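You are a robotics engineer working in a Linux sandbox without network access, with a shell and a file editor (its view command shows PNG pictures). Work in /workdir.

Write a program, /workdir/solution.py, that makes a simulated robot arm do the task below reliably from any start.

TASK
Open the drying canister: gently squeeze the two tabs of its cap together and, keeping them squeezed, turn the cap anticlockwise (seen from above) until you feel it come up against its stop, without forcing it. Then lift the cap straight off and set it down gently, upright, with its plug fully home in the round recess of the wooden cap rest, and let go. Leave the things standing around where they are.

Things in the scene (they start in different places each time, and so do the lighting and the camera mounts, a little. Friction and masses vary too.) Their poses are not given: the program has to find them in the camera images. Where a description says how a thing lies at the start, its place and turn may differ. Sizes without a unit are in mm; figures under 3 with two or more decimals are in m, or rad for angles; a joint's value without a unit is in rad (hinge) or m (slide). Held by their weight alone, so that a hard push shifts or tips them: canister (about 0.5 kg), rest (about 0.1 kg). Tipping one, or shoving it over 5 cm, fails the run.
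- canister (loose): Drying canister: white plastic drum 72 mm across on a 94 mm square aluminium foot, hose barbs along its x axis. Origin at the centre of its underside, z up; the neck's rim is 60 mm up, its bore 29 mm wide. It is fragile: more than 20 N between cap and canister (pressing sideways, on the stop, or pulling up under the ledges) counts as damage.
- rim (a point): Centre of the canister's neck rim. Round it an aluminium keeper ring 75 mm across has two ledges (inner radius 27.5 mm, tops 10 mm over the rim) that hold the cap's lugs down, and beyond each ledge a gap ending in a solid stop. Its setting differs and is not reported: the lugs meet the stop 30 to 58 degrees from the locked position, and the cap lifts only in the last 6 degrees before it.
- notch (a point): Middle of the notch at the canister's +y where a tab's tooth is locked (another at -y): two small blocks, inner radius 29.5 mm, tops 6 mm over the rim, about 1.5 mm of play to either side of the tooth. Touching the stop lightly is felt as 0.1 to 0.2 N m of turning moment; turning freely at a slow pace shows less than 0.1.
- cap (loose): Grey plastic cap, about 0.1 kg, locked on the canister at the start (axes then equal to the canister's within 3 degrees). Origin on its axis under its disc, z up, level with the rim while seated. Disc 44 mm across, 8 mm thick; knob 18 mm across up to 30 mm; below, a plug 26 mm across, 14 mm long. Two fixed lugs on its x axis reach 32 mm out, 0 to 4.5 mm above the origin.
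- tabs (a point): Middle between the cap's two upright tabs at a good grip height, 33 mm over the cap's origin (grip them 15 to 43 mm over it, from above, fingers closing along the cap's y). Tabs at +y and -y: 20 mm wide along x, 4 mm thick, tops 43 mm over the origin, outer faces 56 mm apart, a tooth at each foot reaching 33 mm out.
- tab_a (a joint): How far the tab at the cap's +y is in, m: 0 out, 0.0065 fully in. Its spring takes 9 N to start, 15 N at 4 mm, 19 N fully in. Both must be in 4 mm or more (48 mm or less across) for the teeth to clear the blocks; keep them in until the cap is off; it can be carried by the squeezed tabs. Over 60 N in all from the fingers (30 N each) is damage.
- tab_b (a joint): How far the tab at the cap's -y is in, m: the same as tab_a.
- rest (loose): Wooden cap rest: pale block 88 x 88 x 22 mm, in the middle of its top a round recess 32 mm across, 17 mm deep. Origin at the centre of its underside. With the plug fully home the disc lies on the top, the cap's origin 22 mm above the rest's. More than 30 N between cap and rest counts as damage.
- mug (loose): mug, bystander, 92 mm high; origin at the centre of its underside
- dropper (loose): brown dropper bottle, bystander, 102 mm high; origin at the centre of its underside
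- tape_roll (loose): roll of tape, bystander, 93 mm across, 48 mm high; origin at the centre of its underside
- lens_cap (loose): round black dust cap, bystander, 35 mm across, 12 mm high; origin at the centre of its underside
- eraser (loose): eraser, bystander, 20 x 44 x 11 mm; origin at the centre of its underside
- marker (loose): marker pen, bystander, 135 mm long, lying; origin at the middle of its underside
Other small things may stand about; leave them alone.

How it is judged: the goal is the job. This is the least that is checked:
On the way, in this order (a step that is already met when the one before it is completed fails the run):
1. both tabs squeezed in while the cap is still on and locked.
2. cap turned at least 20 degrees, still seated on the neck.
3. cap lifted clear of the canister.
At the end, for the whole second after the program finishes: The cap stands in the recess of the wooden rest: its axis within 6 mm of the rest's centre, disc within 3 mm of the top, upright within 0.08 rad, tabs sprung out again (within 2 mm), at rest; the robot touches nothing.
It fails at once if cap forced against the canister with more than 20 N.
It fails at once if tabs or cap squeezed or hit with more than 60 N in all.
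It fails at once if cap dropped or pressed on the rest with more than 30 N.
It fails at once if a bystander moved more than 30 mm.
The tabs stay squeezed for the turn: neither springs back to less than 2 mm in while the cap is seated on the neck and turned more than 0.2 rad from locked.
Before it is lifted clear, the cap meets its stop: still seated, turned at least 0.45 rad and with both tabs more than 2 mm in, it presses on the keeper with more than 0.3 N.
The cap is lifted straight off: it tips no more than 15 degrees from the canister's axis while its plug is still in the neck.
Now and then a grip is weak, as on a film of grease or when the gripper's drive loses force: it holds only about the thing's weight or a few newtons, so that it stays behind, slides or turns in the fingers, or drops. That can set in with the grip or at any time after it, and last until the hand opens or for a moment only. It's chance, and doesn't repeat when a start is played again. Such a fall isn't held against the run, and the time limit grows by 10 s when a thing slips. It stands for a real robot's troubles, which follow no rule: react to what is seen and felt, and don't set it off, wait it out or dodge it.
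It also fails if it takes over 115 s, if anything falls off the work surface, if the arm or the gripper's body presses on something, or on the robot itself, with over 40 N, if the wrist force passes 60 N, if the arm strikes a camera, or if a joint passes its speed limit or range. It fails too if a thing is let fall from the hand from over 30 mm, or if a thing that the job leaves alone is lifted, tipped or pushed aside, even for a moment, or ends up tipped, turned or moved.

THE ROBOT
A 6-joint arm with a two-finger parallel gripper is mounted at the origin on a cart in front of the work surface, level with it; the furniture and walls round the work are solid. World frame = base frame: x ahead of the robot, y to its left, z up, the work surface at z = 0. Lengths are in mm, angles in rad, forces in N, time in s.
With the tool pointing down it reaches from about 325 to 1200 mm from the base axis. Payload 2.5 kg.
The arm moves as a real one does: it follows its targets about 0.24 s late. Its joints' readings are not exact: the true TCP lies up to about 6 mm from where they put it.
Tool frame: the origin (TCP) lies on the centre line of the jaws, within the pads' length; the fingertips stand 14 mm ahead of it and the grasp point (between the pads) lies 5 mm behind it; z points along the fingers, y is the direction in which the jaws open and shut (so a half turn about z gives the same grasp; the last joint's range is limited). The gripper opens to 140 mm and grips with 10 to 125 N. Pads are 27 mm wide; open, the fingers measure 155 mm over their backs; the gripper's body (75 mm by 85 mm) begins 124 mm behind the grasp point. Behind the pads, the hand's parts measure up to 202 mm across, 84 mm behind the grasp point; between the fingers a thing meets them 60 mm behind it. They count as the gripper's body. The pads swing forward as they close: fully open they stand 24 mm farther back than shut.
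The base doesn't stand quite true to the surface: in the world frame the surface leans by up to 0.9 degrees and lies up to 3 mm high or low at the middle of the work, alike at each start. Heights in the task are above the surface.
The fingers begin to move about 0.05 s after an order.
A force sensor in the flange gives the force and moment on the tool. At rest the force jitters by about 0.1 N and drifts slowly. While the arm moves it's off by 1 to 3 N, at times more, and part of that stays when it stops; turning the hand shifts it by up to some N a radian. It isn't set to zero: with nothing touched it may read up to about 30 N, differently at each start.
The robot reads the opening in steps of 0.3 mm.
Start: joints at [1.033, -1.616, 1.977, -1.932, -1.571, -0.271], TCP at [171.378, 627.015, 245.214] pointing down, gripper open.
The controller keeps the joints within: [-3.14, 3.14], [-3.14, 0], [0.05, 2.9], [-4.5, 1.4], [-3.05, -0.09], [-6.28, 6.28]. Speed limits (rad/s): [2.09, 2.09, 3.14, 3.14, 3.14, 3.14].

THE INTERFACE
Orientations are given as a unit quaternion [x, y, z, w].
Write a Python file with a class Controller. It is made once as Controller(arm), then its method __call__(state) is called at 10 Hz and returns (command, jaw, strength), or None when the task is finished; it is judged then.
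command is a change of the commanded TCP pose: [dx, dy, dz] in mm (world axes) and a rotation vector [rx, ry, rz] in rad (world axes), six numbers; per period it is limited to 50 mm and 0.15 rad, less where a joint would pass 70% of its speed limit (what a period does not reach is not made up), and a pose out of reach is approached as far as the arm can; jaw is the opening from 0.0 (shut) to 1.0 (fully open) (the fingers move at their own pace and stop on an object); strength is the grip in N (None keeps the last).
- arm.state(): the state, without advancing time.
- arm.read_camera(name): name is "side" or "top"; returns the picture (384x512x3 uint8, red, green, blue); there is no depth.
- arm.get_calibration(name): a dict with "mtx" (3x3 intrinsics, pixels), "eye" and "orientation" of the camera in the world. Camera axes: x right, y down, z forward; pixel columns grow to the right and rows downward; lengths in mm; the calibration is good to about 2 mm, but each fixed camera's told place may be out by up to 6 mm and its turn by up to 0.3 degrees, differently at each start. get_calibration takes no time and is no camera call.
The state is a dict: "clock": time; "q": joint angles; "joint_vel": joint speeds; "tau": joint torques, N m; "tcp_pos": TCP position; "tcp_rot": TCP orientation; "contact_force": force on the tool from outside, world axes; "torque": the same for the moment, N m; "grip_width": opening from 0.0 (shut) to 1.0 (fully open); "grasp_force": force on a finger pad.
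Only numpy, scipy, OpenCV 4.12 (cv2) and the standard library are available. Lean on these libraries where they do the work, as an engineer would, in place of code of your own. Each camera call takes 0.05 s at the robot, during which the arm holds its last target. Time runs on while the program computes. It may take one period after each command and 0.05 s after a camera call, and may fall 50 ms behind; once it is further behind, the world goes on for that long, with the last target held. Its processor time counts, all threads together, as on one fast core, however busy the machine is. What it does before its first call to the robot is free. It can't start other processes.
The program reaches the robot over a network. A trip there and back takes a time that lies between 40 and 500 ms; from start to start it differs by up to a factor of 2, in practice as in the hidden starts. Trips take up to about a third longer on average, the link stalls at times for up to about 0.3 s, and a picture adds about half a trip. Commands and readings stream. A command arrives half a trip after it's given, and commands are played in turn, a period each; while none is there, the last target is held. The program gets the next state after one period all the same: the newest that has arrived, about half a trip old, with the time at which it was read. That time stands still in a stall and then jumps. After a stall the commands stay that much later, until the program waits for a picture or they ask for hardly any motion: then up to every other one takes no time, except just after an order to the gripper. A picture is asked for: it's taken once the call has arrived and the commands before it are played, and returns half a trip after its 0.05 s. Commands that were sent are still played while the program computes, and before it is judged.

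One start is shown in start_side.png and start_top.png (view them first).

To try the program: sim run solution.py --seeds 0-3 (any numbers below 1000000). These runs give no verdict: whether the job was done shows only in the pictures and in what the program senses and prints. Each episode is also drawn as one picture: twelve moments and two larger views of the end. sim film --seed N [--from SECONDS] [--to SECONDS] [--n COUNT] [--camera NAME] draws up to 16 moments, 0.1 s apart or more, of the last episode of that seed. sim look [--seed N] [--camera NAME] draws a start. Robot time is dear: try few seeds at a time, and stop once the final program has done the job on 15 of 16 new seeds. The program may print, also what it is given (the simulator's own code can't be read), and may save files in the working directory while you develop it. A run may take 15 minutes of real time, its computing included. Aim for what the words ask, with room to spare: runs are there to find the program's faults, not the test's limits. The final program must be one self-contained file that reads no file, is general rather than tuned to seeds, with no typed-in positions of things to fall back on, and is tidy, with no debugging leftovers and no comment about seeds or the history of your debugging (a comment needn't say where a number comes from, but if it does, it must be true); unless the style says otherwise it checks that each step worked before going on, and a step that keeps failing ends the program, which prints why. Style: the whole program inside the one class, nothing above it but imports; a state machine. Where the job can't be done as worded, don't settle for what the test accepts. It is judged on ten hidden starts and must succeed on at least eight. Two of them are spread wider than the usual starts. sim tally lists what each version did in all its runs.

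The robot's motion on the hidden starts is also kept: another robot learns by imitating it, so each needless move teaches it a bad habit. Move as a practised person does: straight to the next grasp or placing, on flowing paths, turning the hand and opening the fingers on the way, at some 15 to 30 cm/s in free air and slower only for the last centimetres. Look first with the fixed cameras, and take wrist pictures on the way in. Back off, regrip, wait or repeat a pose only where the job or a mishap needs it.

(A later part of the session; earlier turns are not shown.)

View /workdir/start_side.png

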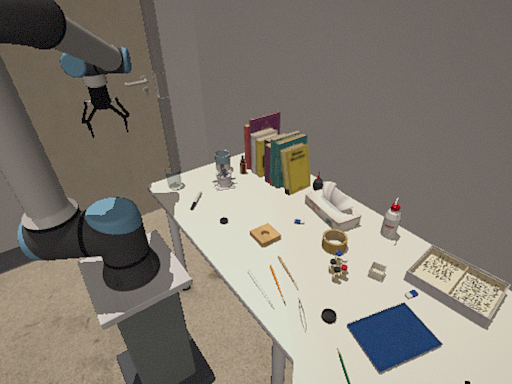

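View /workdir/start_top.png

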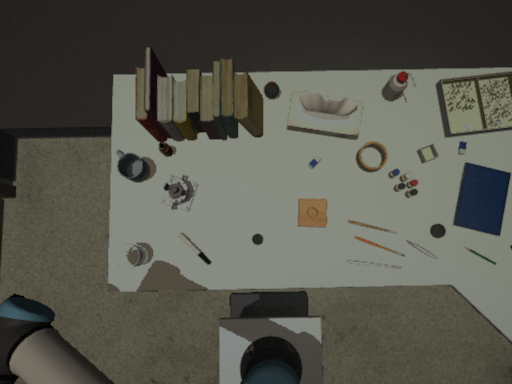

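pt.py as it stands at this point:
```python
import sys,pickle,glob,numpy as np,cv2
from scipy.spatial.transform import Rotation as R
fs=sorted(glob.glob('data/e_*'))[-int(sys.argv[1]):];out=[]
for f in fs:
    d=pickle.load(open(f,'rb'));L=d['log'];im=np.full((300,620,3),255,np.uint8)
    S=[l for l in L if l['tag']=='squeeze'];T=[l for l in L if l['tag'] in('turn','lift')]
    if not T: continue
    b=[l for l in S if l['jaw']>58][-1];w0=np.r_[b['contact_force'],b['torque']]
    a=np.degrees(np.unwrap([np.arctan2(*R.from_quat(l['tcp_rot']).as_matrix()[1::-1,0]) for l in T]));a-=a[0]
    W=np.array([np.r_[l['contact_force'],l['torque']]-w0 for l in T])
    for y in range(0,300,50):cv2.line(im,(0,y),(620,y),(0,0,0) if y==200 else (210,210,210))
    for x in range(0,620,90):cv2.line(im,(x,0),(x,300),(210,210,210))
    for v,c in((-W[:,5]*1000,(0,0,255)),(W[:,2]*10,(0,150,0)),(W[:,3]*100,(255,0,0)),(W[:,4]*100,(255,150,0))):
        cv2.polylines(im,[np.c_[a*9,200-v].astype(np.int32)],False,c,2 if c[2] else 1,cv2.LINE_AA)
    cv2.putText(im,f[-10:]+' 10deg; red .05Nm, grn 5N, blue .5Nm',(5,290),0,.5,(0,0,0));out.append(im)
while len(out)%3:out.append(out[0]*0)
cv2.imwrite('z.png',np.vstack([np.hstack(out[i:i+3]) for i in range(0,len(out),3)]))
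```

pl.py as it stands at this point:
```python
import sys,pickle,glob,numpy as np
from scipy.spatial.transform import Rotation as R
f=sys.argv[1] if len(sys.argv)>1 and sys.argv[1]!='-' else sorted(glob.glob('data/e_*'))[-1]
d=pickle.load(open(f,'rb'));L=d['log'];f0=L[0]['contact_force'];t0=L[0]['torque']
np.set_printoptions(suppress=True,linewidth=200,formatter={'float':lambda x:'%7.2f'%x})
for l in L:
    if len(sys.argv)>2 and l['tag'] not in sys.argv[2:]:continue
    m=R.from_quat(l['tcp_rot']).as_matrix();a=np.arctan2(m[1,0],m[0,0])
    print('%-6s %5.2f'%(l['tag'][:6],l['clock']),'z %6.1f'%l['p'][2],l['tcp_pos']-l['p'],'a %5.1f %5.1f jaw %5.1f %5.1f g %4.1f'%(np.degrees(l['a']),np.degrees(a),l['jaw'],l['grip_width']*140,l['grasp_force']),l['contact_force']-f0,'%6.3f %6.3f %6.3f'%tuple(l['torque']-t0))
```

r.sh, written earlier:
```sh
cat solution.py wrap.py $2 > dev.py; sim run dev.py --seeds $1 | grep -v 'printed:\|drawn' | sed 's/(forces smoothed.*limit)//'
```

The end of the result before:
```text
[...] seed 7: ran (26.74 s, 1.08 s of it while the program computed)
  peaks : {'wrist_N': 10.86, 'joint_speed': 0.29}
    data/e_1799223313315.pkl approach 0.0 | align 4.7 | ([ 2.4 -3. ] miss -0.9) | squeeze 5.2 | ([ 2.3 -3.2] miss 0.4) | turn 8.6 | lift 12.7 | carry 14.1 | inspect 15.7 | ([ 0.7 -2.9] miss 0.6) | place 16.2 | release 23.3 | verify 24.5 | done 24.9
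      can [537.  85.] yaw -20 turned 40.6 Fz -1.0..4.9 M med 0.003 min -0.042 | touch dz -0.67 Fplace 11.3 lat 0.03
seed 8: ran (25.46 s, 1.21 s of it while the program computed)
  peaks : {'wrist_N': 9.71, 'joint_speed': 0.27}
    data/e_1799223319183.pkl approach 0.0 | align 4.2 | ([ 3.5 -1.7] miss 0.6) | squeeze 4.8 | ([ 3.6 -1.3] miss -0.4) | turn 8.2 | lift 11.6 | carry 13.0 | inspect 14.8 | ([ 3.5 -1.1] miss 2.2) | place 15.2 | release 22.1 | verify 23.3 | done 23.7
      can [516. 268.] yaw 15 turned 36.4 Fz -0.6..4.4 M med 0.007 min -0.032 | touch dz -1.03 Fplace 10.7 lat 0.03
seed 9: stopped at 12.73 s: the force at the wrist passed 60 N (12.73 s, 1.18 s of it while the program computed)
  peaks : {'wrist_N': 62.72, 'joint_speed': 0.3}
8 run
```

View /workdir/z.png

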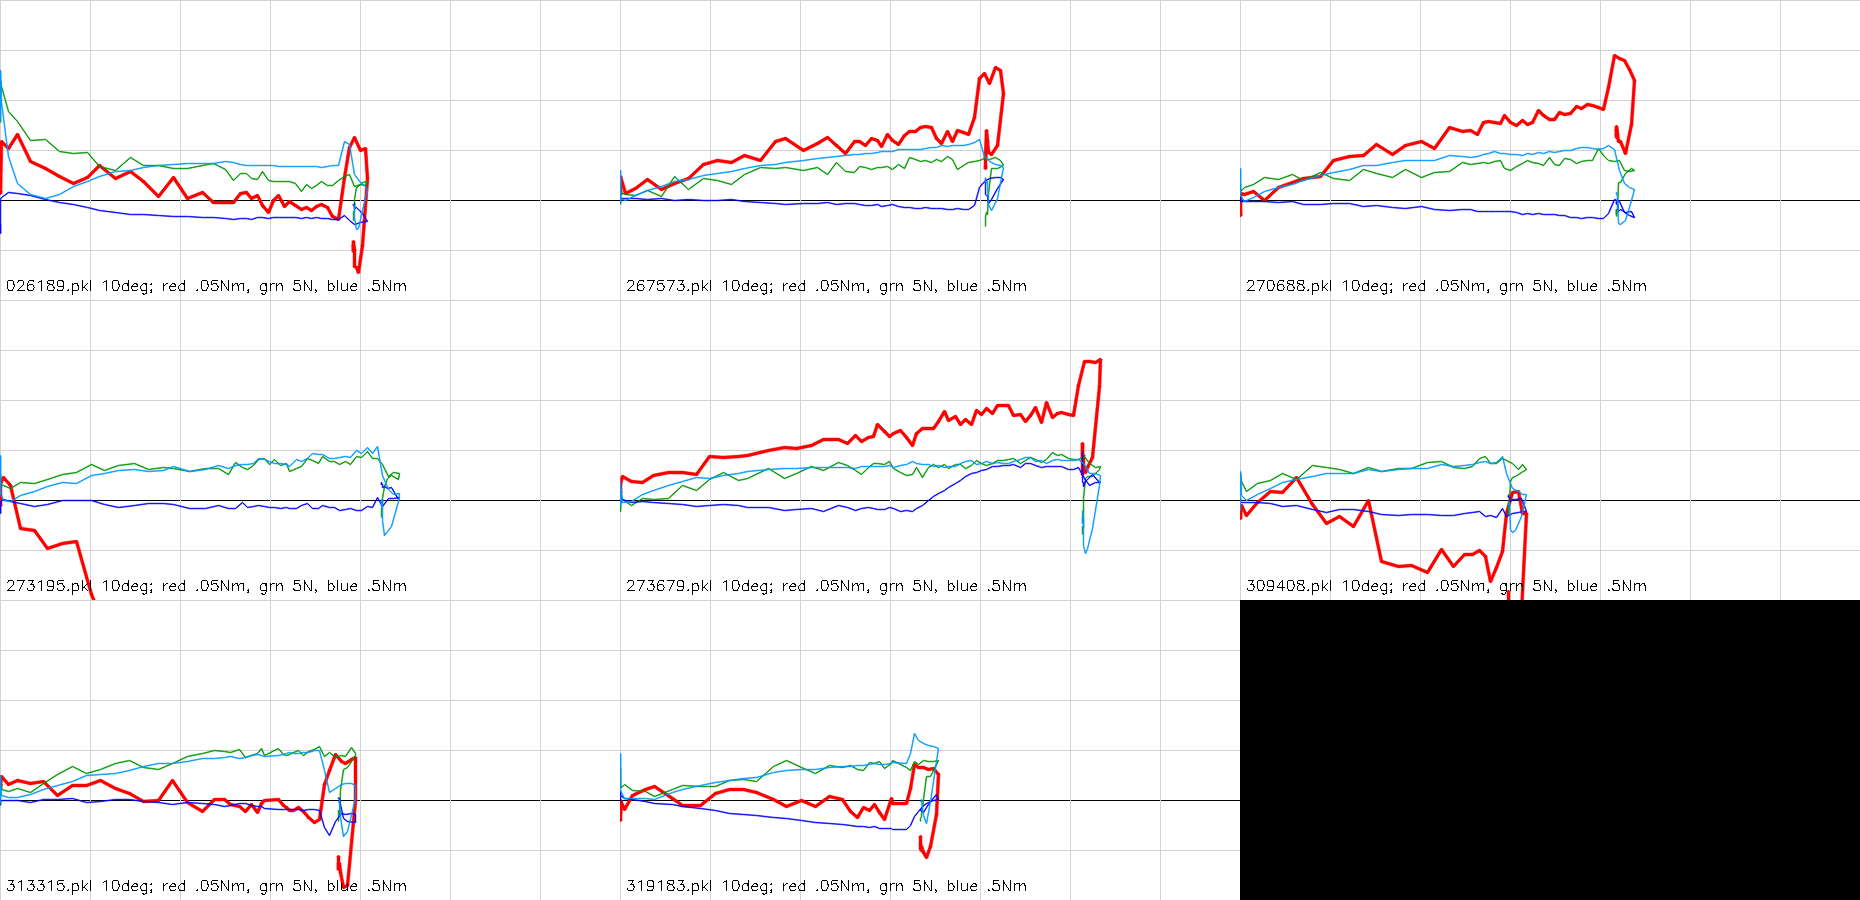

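```bash
cd /workdir; cat > pt.py <<'E'
import sys,pickle,glob,numpy as np,cv2
fs=sorted(glob.glob('data/e_*'))[-int(sys.argv[1]):];out=[]
for f in fs:
    d=pickle.load(open(f,'rb'));L=d['log'];im=np.full((300,620,3),255,np.uint8)
    T=[l for l in L if l['tag'] in('turn','lift')][:100]
    if len(T)<20: continue
    k=max(i for i,l in enumerate(T) if l['tag']=='turn')
    M=-np.array([l['torque'][2] for l in T]);U=-np.array([l['tau'][5] for l in T]);F=np.array([l['contact_force'][2] for l in T])
    for y in range(0,300,50):cv2.line(im,(0,y),(620,y),(0,0,0) if y==200 else (210,210,210))
    cv2.line(im,(k*6,0),(k*6,300),(0,0,0))
    for v,c in(((M-M[k-6])*1000,(0,0,255)),((U-U[k-6])*1000,(255,0,0)),((F-F[0])*10-50,(0,150,0))):
        cv2.polylines(im,[np.c_[np.arange(len(T))*6,200-v].astype(np.int32)],False,c,1,cv2.LINE_AA)
    cv2.putText(im,f[-10:]+' red Mz blue tau .05Nm, grn 5N %.2f'%U[k-6],(5,20),0,.5,(0,0,0));out.append(im)
while len(out)%3:out.append(out[0]*0)
cv2.imwrite('z.png',np.vstack([np.hstack(out[i:i+3]) for i in range(0,len(out),3)]))
E
python3 pt.py 9; sim film --seed 9 --from 9 --to 12.7 --n 8 --camera side
```

View /workdir/z.png

```text
picture: /workdir/pics/part_1_9.png
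```

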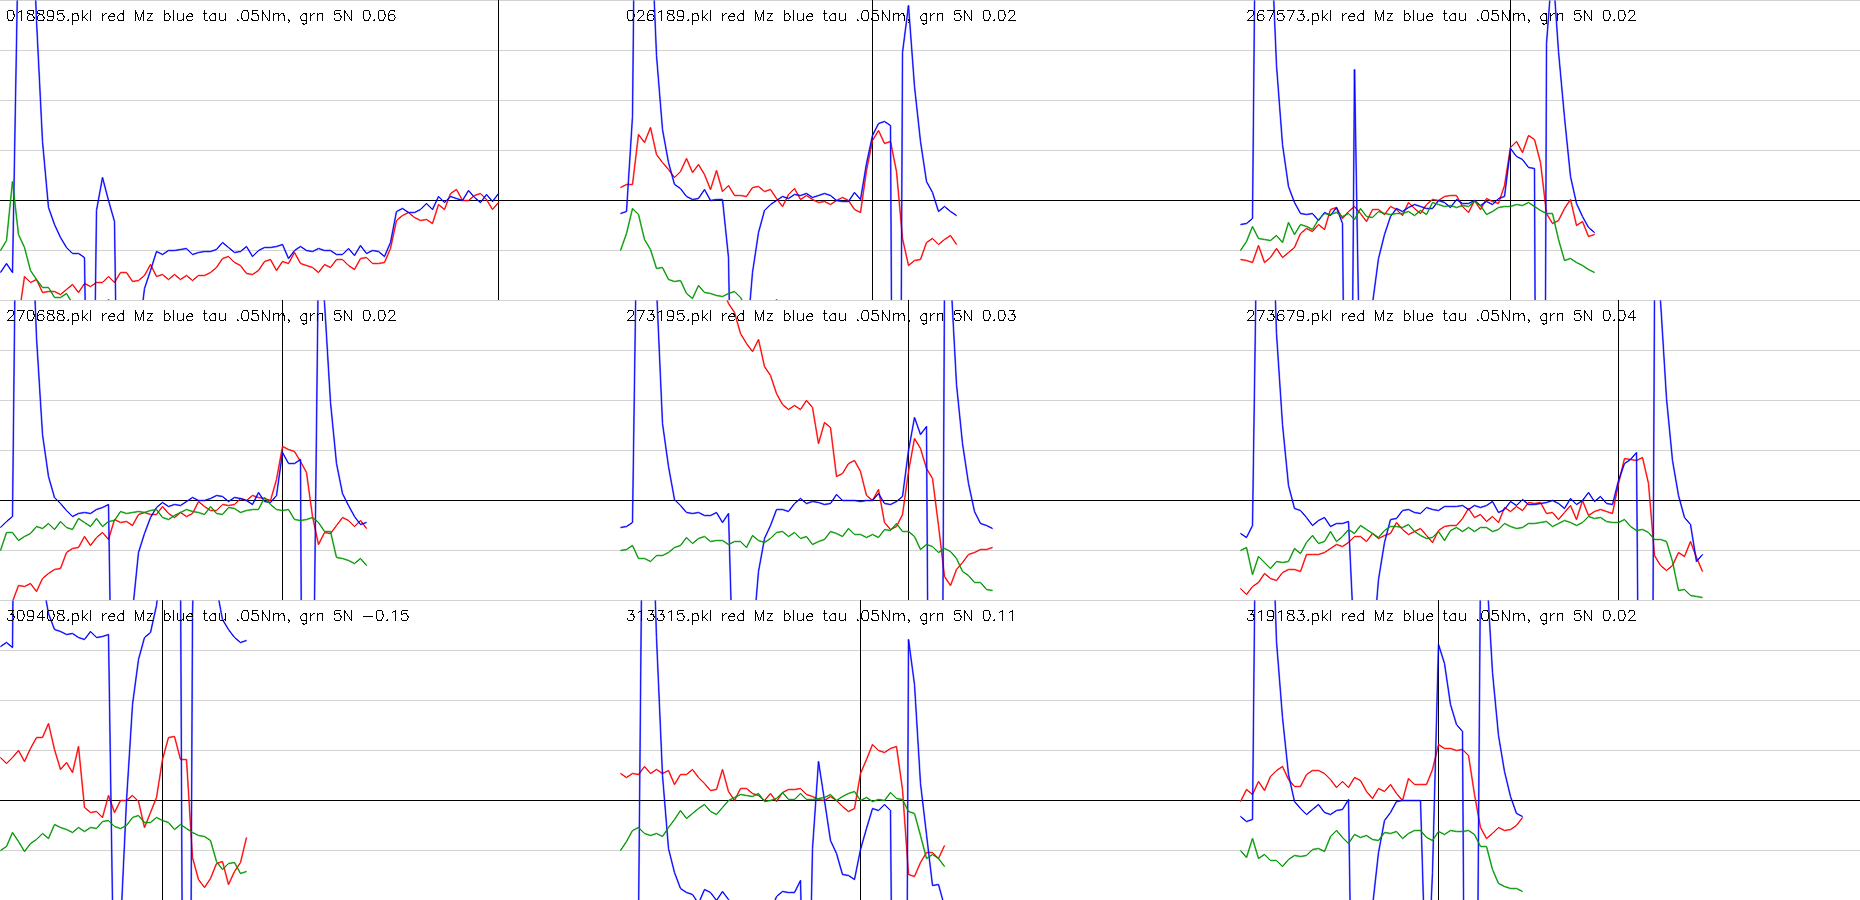

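```bash
cd /workdir; cat > q.py <<'E'
import sys,pickle,glob,numpy as np
np.set_printoptions(suppress=True,precision=1,linewidth=220)
for f in sorted(glob.glob('data/e_*'))[-int(sys.argv[1]):]:
    d=pickle.load(open(f,'rb'));L=d['log'];b=[l for l in L if l['tag']=='squeeze' and l['jaw']>60.5][-2:];f0=np.mean([l['contact_force'][2] for l in b])
    T=[l for l in L if l['tag']=='lift']+[l for l in L if l['tag']=='carry'][:8]
    if not T: continue
    print(np.array([l['contact_force'][2]-f0 for l in T]));print('   r',np.array([(l['tcp_pos']-l['p'])[:2]@l['p'][:2]/np.hypot(*l['p'][:2])*10 for l in T[:14]]),'z',np.array([(l['tcp_pos']-l['p'])[2]*10 for l in T[:3]]))
E
python3 q.py 8
```

View /workdir/pics/part_1_9.png

```text
[ 1.8  1.9  1.8  2.3  2.2  1.7  1.7  0.4 -0.7 -0.8 -1.2 -1.3 -1.3 -1.7 -2.  -2.5 -1.7 -3.  -2.7 -0.9 -1.3 -0.3]
   r [ 0.5  0.8  0.8  0.8  1.1  1.4  1.6  1.1 -0.9 -1.4 -1.3 -1.3 -1.2 -1.4] z [0.7 0.9 0.9]
[ 4.9  4.8  5.   4.7  4.2  3.9  3.9  1.4 -0.7 -0.6 -0.9 -1.2 -1.6 -1.9 -2.  -0.4 -1.6 -2.2 -1.6 -1.7 -0.3 -0.3]
   r [ 2.5  2.6  2.7  2.9  2.8  3.2  3.4  2.8  0.4 -0.8 -0.8 -0.8 -0.9 -1.1] z [2.7 2.6 2.7]
[ 4.2  3.2  3.1  3.2  3.4  2.9  2.1  2.  -0.6 -0.7 -0.9 -1.2 -0.6 -1.4 -1.5 -1.7 -1.8 -1.  -1.2 -1.5 -1.6 -0.9]
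   r [ 2.   2.3  2.3  2.4  2.6  3.1  3.   3.   1.  -1.  -1.  -0.9 -1.  -0.8] z [2.4 2.5 2.5]
[ 3.3  2.   2.5  2.4  1.8  2.2  1.9  1.1 -0.2 -0.5 -1.2 -1.2 -1.9 -2.  -1.8 -2.4 -1.2 -0.9 -1.3 -1.5 -2.4 -0.5]
   r [ 1.7  2.   2.2  2.3  2.1  2.6  2.8  3.   2.  -0.8 -1.1 -0.9 -0.7 -0.8] z [2.2 2.2 2.3]
[ 5.5  4.8  4.4  4.5  4.2  3.5  3.5  3.3  1.3 -1.6 -1.5 -2.1 -2.1 -2.3 -2.5 -2.3 -1.7 -1.8 -2.3 -2.1 -1.9 -1.1]
   r [ 2.4  2.5  2.5  2.6  2.6  3.2  3.6  3.7  3.  -0.5 -1.1 -1.2 -1.3 -1.4] z [3.  3.2 3. ]
[ 3.6  2.9  3.4  3.   2.6  2.3  2.1  1.8 -0.3 -1.2 -0.5 -0.4 -1.5 -1.3 -1.2 -1.8 -1.  -1.  -0.7 -1.3 -1.7 -1.3]
   r [ 1.8  1.6  1.8  1.7  2.1  2.3  2.4  2.4  0.  -1.4 -1.2 -1.1 -1.1 -1.3] z [2. 2. 2.]
[ 4.1  3.7  3.9  3.8  4.6  4.   3.9  2.7  2.5  0.3 -2.  -1.6 -2.  -2.8 -2.8 -2.  -2.2 -2.9 -2.7 -4.  -2.3 -1.4]
   r [ 2.7  2.8  2.9  2.9  3.   2.9  3.   3.5  3.6  2.1 -1.  -1.3 -1.1 -1.1] z [3.1 3.  3.1]
[ 4.1  4.5  4.4  4.4  4.5  4.1  2.9  2.9  0.6 -0.9 -1.1 -1.3 -1.3 -1.6 -1.8 -2.5 -2.9 -1.8 -2.1 -2.  -1.3 -2.1]
   r [ 1.4  1.6  1.8  1.7  1.8  1.9  2.4  2.8  1.8 -1.  -1.1 -1.1 -1.  -1.1] z [1.9 2.1 2.2]
```

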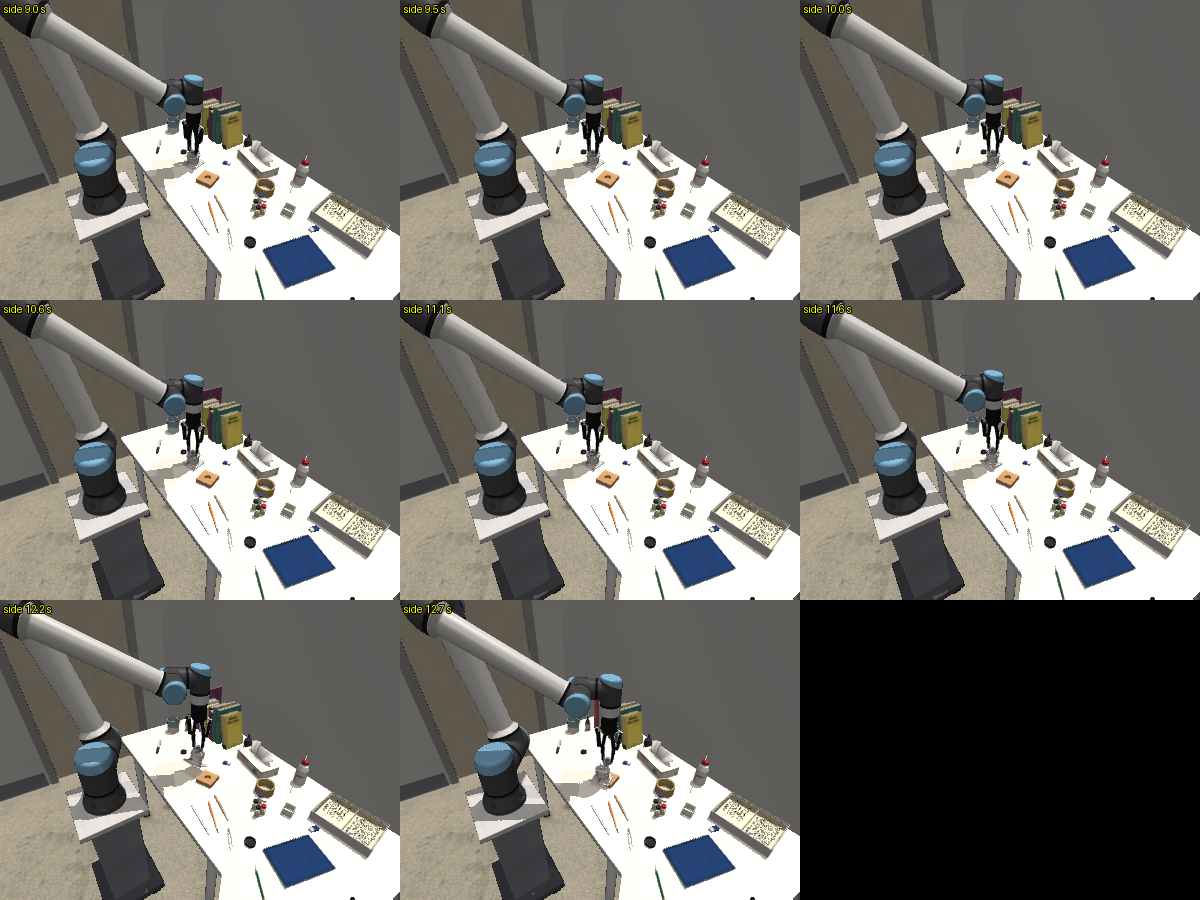

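```bash
cd /workdir; cat > t1.py <<'E'
def place(s):
    home=s.home()
    for d in(0,4,6,9,13):
        h=home+[0,d,0];s.phase='x'
        yield from s.glide([np.r_[s.pos[:2],home[2]+17]]);yield from s.glide([h+[0,0,16]]);yield from s.wait(4);s.phase='o%d'%d
        hit=yield from s.feel_down(home[2]+(6 if d else 12))
        print(d,hit,s.sensed['tcp_pos'][2]-home[2])
        if hit: break
    s.phase='x';yield from s.glide([s.pos+[0,0,5]]);s.jaw=53.5;yield from s.wait(8);s.phase='soft';f=s.wrench()[2]
    for i in range(60):
        s.pos[2]-=.15;yield
        if s.wrench()[2]-f>24:break
    yield from s.glide([s.pos+[0,0,5]]);yield from s.wait(5)
    return 'end'
Controller.place=place
E
sh r.sh 7 t1.py; python3 pl.py - o4 o6 o9 o13 soft | awk 'NR%2==0' | cut -c1-22,38-48,62-200
```

```text
seed 7: ran (33.46 s, 1.11 s of it while the program computed)
  peaks : {'wrist_N': 15.45, 'joint_speed': 0.29}
    0 False 12.786300635174918
    4 True 12.754890478866066
    data/e_1799223533748.pkl approach 0.0 | align 4.7 | ([ 2.  -2.8] miss -1.6) | squeeze 5.2 | ([ 1.8 -3. ] miss 0.4) | turn 8.7 | lift 12.8 | carry 14.2 | inspect 15.8 | ([ 0.6 -3. ] miss 1.3) | x 16.3 | o0 18.2 | x 20.7 | o4 21.6 | x 24.0 | soft 25.1 | end 31.9
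    list index out of range
1 run
o4     21.68 z   75.0 0    0.46]  jaw  34.0  40.9 g 22.7 [   0.25   -3.05   -1.51] -0.081 -0.015 -0.163
o4     21.88 z   74.5 3    0.90]  jaw  34.0  40.9 g 22.7 [   0.21   -3.04   -1.53] -0.094 -0.014 -0.168
o4     22.06 z   74.4 2    0.90]  jaw  34.0  40.9 g 22.7 [   0.66   -3.02   -1.70] -0.098 -0.024 -0.168
o4     22.27 z   74.0 7    0.90]  jaw  34.0  40.9 g 22.7 [   0.18   -2.81   -2.03] -0.091 -0.009 -0.160
o4     22.47 z   73.6 7    0.90]  jaw  34.0  40.9 g 22.7 [   0.23   -2.82   -1.63] -0.097 -0.014 -0.161
o4     22.68 z   73.4 5    0.90]  jaw  34.0  40.9 g 22.7 [   0.55   -2.84   -0.95] -0.085 -0.028 -0.164
o4     22.88 z   72.9 7    0.90]  jaw  34.0  40.9 g 22.7 [   0.71   -2.64   -1.33] -0.084 -0.028 -0.165
o4     23.07 z   72.7 7    0.90]  jaw  34.0  40.9 g 22.7 [   0.29   -2.60   -0.92] -0.090 -0.029 -0.156
o4     23.27 z   72.3 7    0.90]  jaw  34.0  40.9 g 22.7 [   0.82   -3.13   -1.15] -0.089 -0.022 -0.168
o4     23.48 z   72.0 7    0.90]  jaw  34.0  40.9 g 22.7 [  -0.29   -3.06   -1.68] -0.097 -0.002 -0.159
o4     23.66 z   71.7 6    0.90]  jaw  34.0  40.9 g 22.8 [  -0.09   -3.04   -1.33] -0.078  0.019 -0.169
o4     23.87 z   71.5 0    0.90]  jaw  34.0  40.9 g 23.4 [  -0.35   -2.45    1.20]  0.115  0.269 -0.157
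soft   25.17 z   76.2 6    0.16]  jaw  53.5  53.6 g 10.2 [   0.05   -3.38   -0.68] -0.095 -0.018 -0.171
soft   25.38 z   75.9 6    0.51]  jaw  53.5  53.6 g 10.2 [   0.27   -3.72   -0.43] -0.093 -0.015 -0.168
soft   25.57 z   75.6 7    0.72]  jaw  53.5  53.6 g 10.2 [  -0.12   -3.64   -0.22] -0.093 -0.028 -0.163
soft   25.77 z   75.3 7    0.79]  jaw  53.5  53.6 g 10.2 [   0.05   -3.55   -0.61] -0.098 -0.020 -0.167
soft   25.98 z   75.0 6    0.79]  jaw  53.5  53.6 g 10.2 [   0.30   -3.19   -0.70] -0.097 -0.015 -0.168
soft   26.18 z   74.7 6    0.83]  jaw  53.5  53.6 g 10.2 [  -0.24   -3.39   -0.85] -0.098 -0.014 -0.156
soft   26.36 z   74.4 5    0.85]  jaw  53.5  53.6 g 10.2 [  -0.18   -2.98   -0.81] -0.087 -0.003 -0.163
soft   26.57 z   74.1 7    0.81]  jaw  53.5  53.6 g 10.2 [  -0.24   -3.05   -0.97] -0.093 -0.015 -0.159
soft   26.77 z   73.8 7    0.82]  jaw  53.5  53.6 g 10.2 [   0.36   -3.14   -1.37] -0.091 -0.017 -0.171
soft   26.95 z   73.5 6    0.85]  jaw  53.5  53.6 g 10.2 [   0.29   -3.28   -1.39] -0.095 -0.025 -0.166
soft   27.18 z   73.2 7    0.81]  jaw  53.5  53.6 g 10.2 [   0.02   -2.82   -1.24] -0.093 -0.023 -0.162
soft   27.38 z   72.9 5    0.82]  jaw  53.5  53.6 g 10.2 [   0.29   -3.39   -1.68] -0.100 -0.033 -0.168
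soft   27.57 z   72.6 6    0.82]  jaw  53.5  53.6 g 10.2 [   0.00   -3.39   -1.43] -0.102 -0.018 -0.168
soft   27.77 z   72.3 6    0.82]  jaw  53.5  53.6 g 10.2 [   0.07   -3.56   -1.29] -0.117 -0.024 -0.172
soft   27.97 z   72.0 6    0.83]  jaw  53.5  53.6 g 10.2 [   0.58   -3.85   -1.31] -0.111 -0.025 -0.169
soft   28.18 z   71.7 6    0.83]  jaw  53.5  53.6 g 10.2 [   0.19   -3.58   -0.64] -0.101 -0.022 -0.174
soft   28.37 z   71.4 7    0.84]  jaw  53.5  53.6 g 10.2 [   0.11   -3.89   -0.73] -0.107 -0.024 -0.167
soft   28.57 z   71.1 7    0.84]  jaw  53.5  53.6 g 10.2 [   0.02   -3.11   -0.42] -0.091 -0.021 -0.167
soft   28.77 z   70.8 6    0.85]  jaw  53.5  53.6 g 10.2 [   0.25   -2.89   -1.13] -0.090 -0.015 -0.163
soft   28.98 z   70.5 8    0.83]  jaw  53.5  53.6 g 10.2 [   0.08   -3.04   -0.86] -0.087 -0.025 -0.169
soft   29.16 z   70.2 2    0.91]  jaw  53.5  53.6 g 10.2 [   0.43   -2.98   -0.24] -0.057  0.088 -0.162
soft   29.37 z   69.9 4    0.99]  jaw  53.5  53.6 g 10.2 [  -0.46   -2.87    2.10] -0.004  0.292 -0.154
soft   29.58 z   69.6 4    1.09]  jaw  53.5  53.6 g 10.3 [  -1.27   -2.47    4.73]  0.068  0.560 -0.150
soft   29.77 z   69.3 3    1.21]  jaw  53.5  53.6 g 10.3 [  -2.29   -2.54    7.08]  0.141  0.839 -0.135
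soft   29.98 z   69.0 4    1.32]  jaw  53.5  53.6 g 10.4 [  -3.19   -2.14   10.14]  0.209  1.156 -0.127
soft   30.18 z   68.7 4    1.46]  jaw  53.5  53.6 g 10.4 [  -4.26   -2.30   12.77]  0.287  1.470 -0.110
soft   30.37 z   68.4 6    1.60]  jaw  53.5  53.6 g 10.4 [  -5.13   -1.89   15.23]  0.349  1.795 -0.103
soft   30.57 z   68.1 0    0.91]  jaw  53.5  53.6 g 10.2 [  -0.41   -2.85   -0.55] -0.222  0.030 -0.156
soft   30.76 z   67.8 1    0.91]  jaw  53.5  53.6 g 10.2 [  -0.77   -2.56   -0.17] -0.199  0.046 -0.147
soft   30.98 z   67.5 1    0.88]  jaw  53.5  53.6 g 10.2 [  -0.89   -2.42   -0.77] -0.211  0.033 -0.148
soft   31.15 z   71.4 1   -3.27]  jaw  53.5  53.6 g 10.2 [  -0.25   -3.10   -0.87] -0.227  0.017 -0.159
soft   31.37 z   72.5 3   -4.72]  jaw  53.5  53.6 g 10.2 [  -0.38   -3.03   -0.79] -0.194  0.016 -0.156
soft   31.57 z   72.5 8   -4.41]  jaw  53.5  53.6 g 10.2 [  -0.51   -2.89   -1.22] -0.149  0.011 -0.157
soft   31.76 z   72.5 6   -2.02]  jaw  53.5  53.6 g 10.2 [  -0.04   -2.97   -1.14] -0.094 -0.008 -0.166
```

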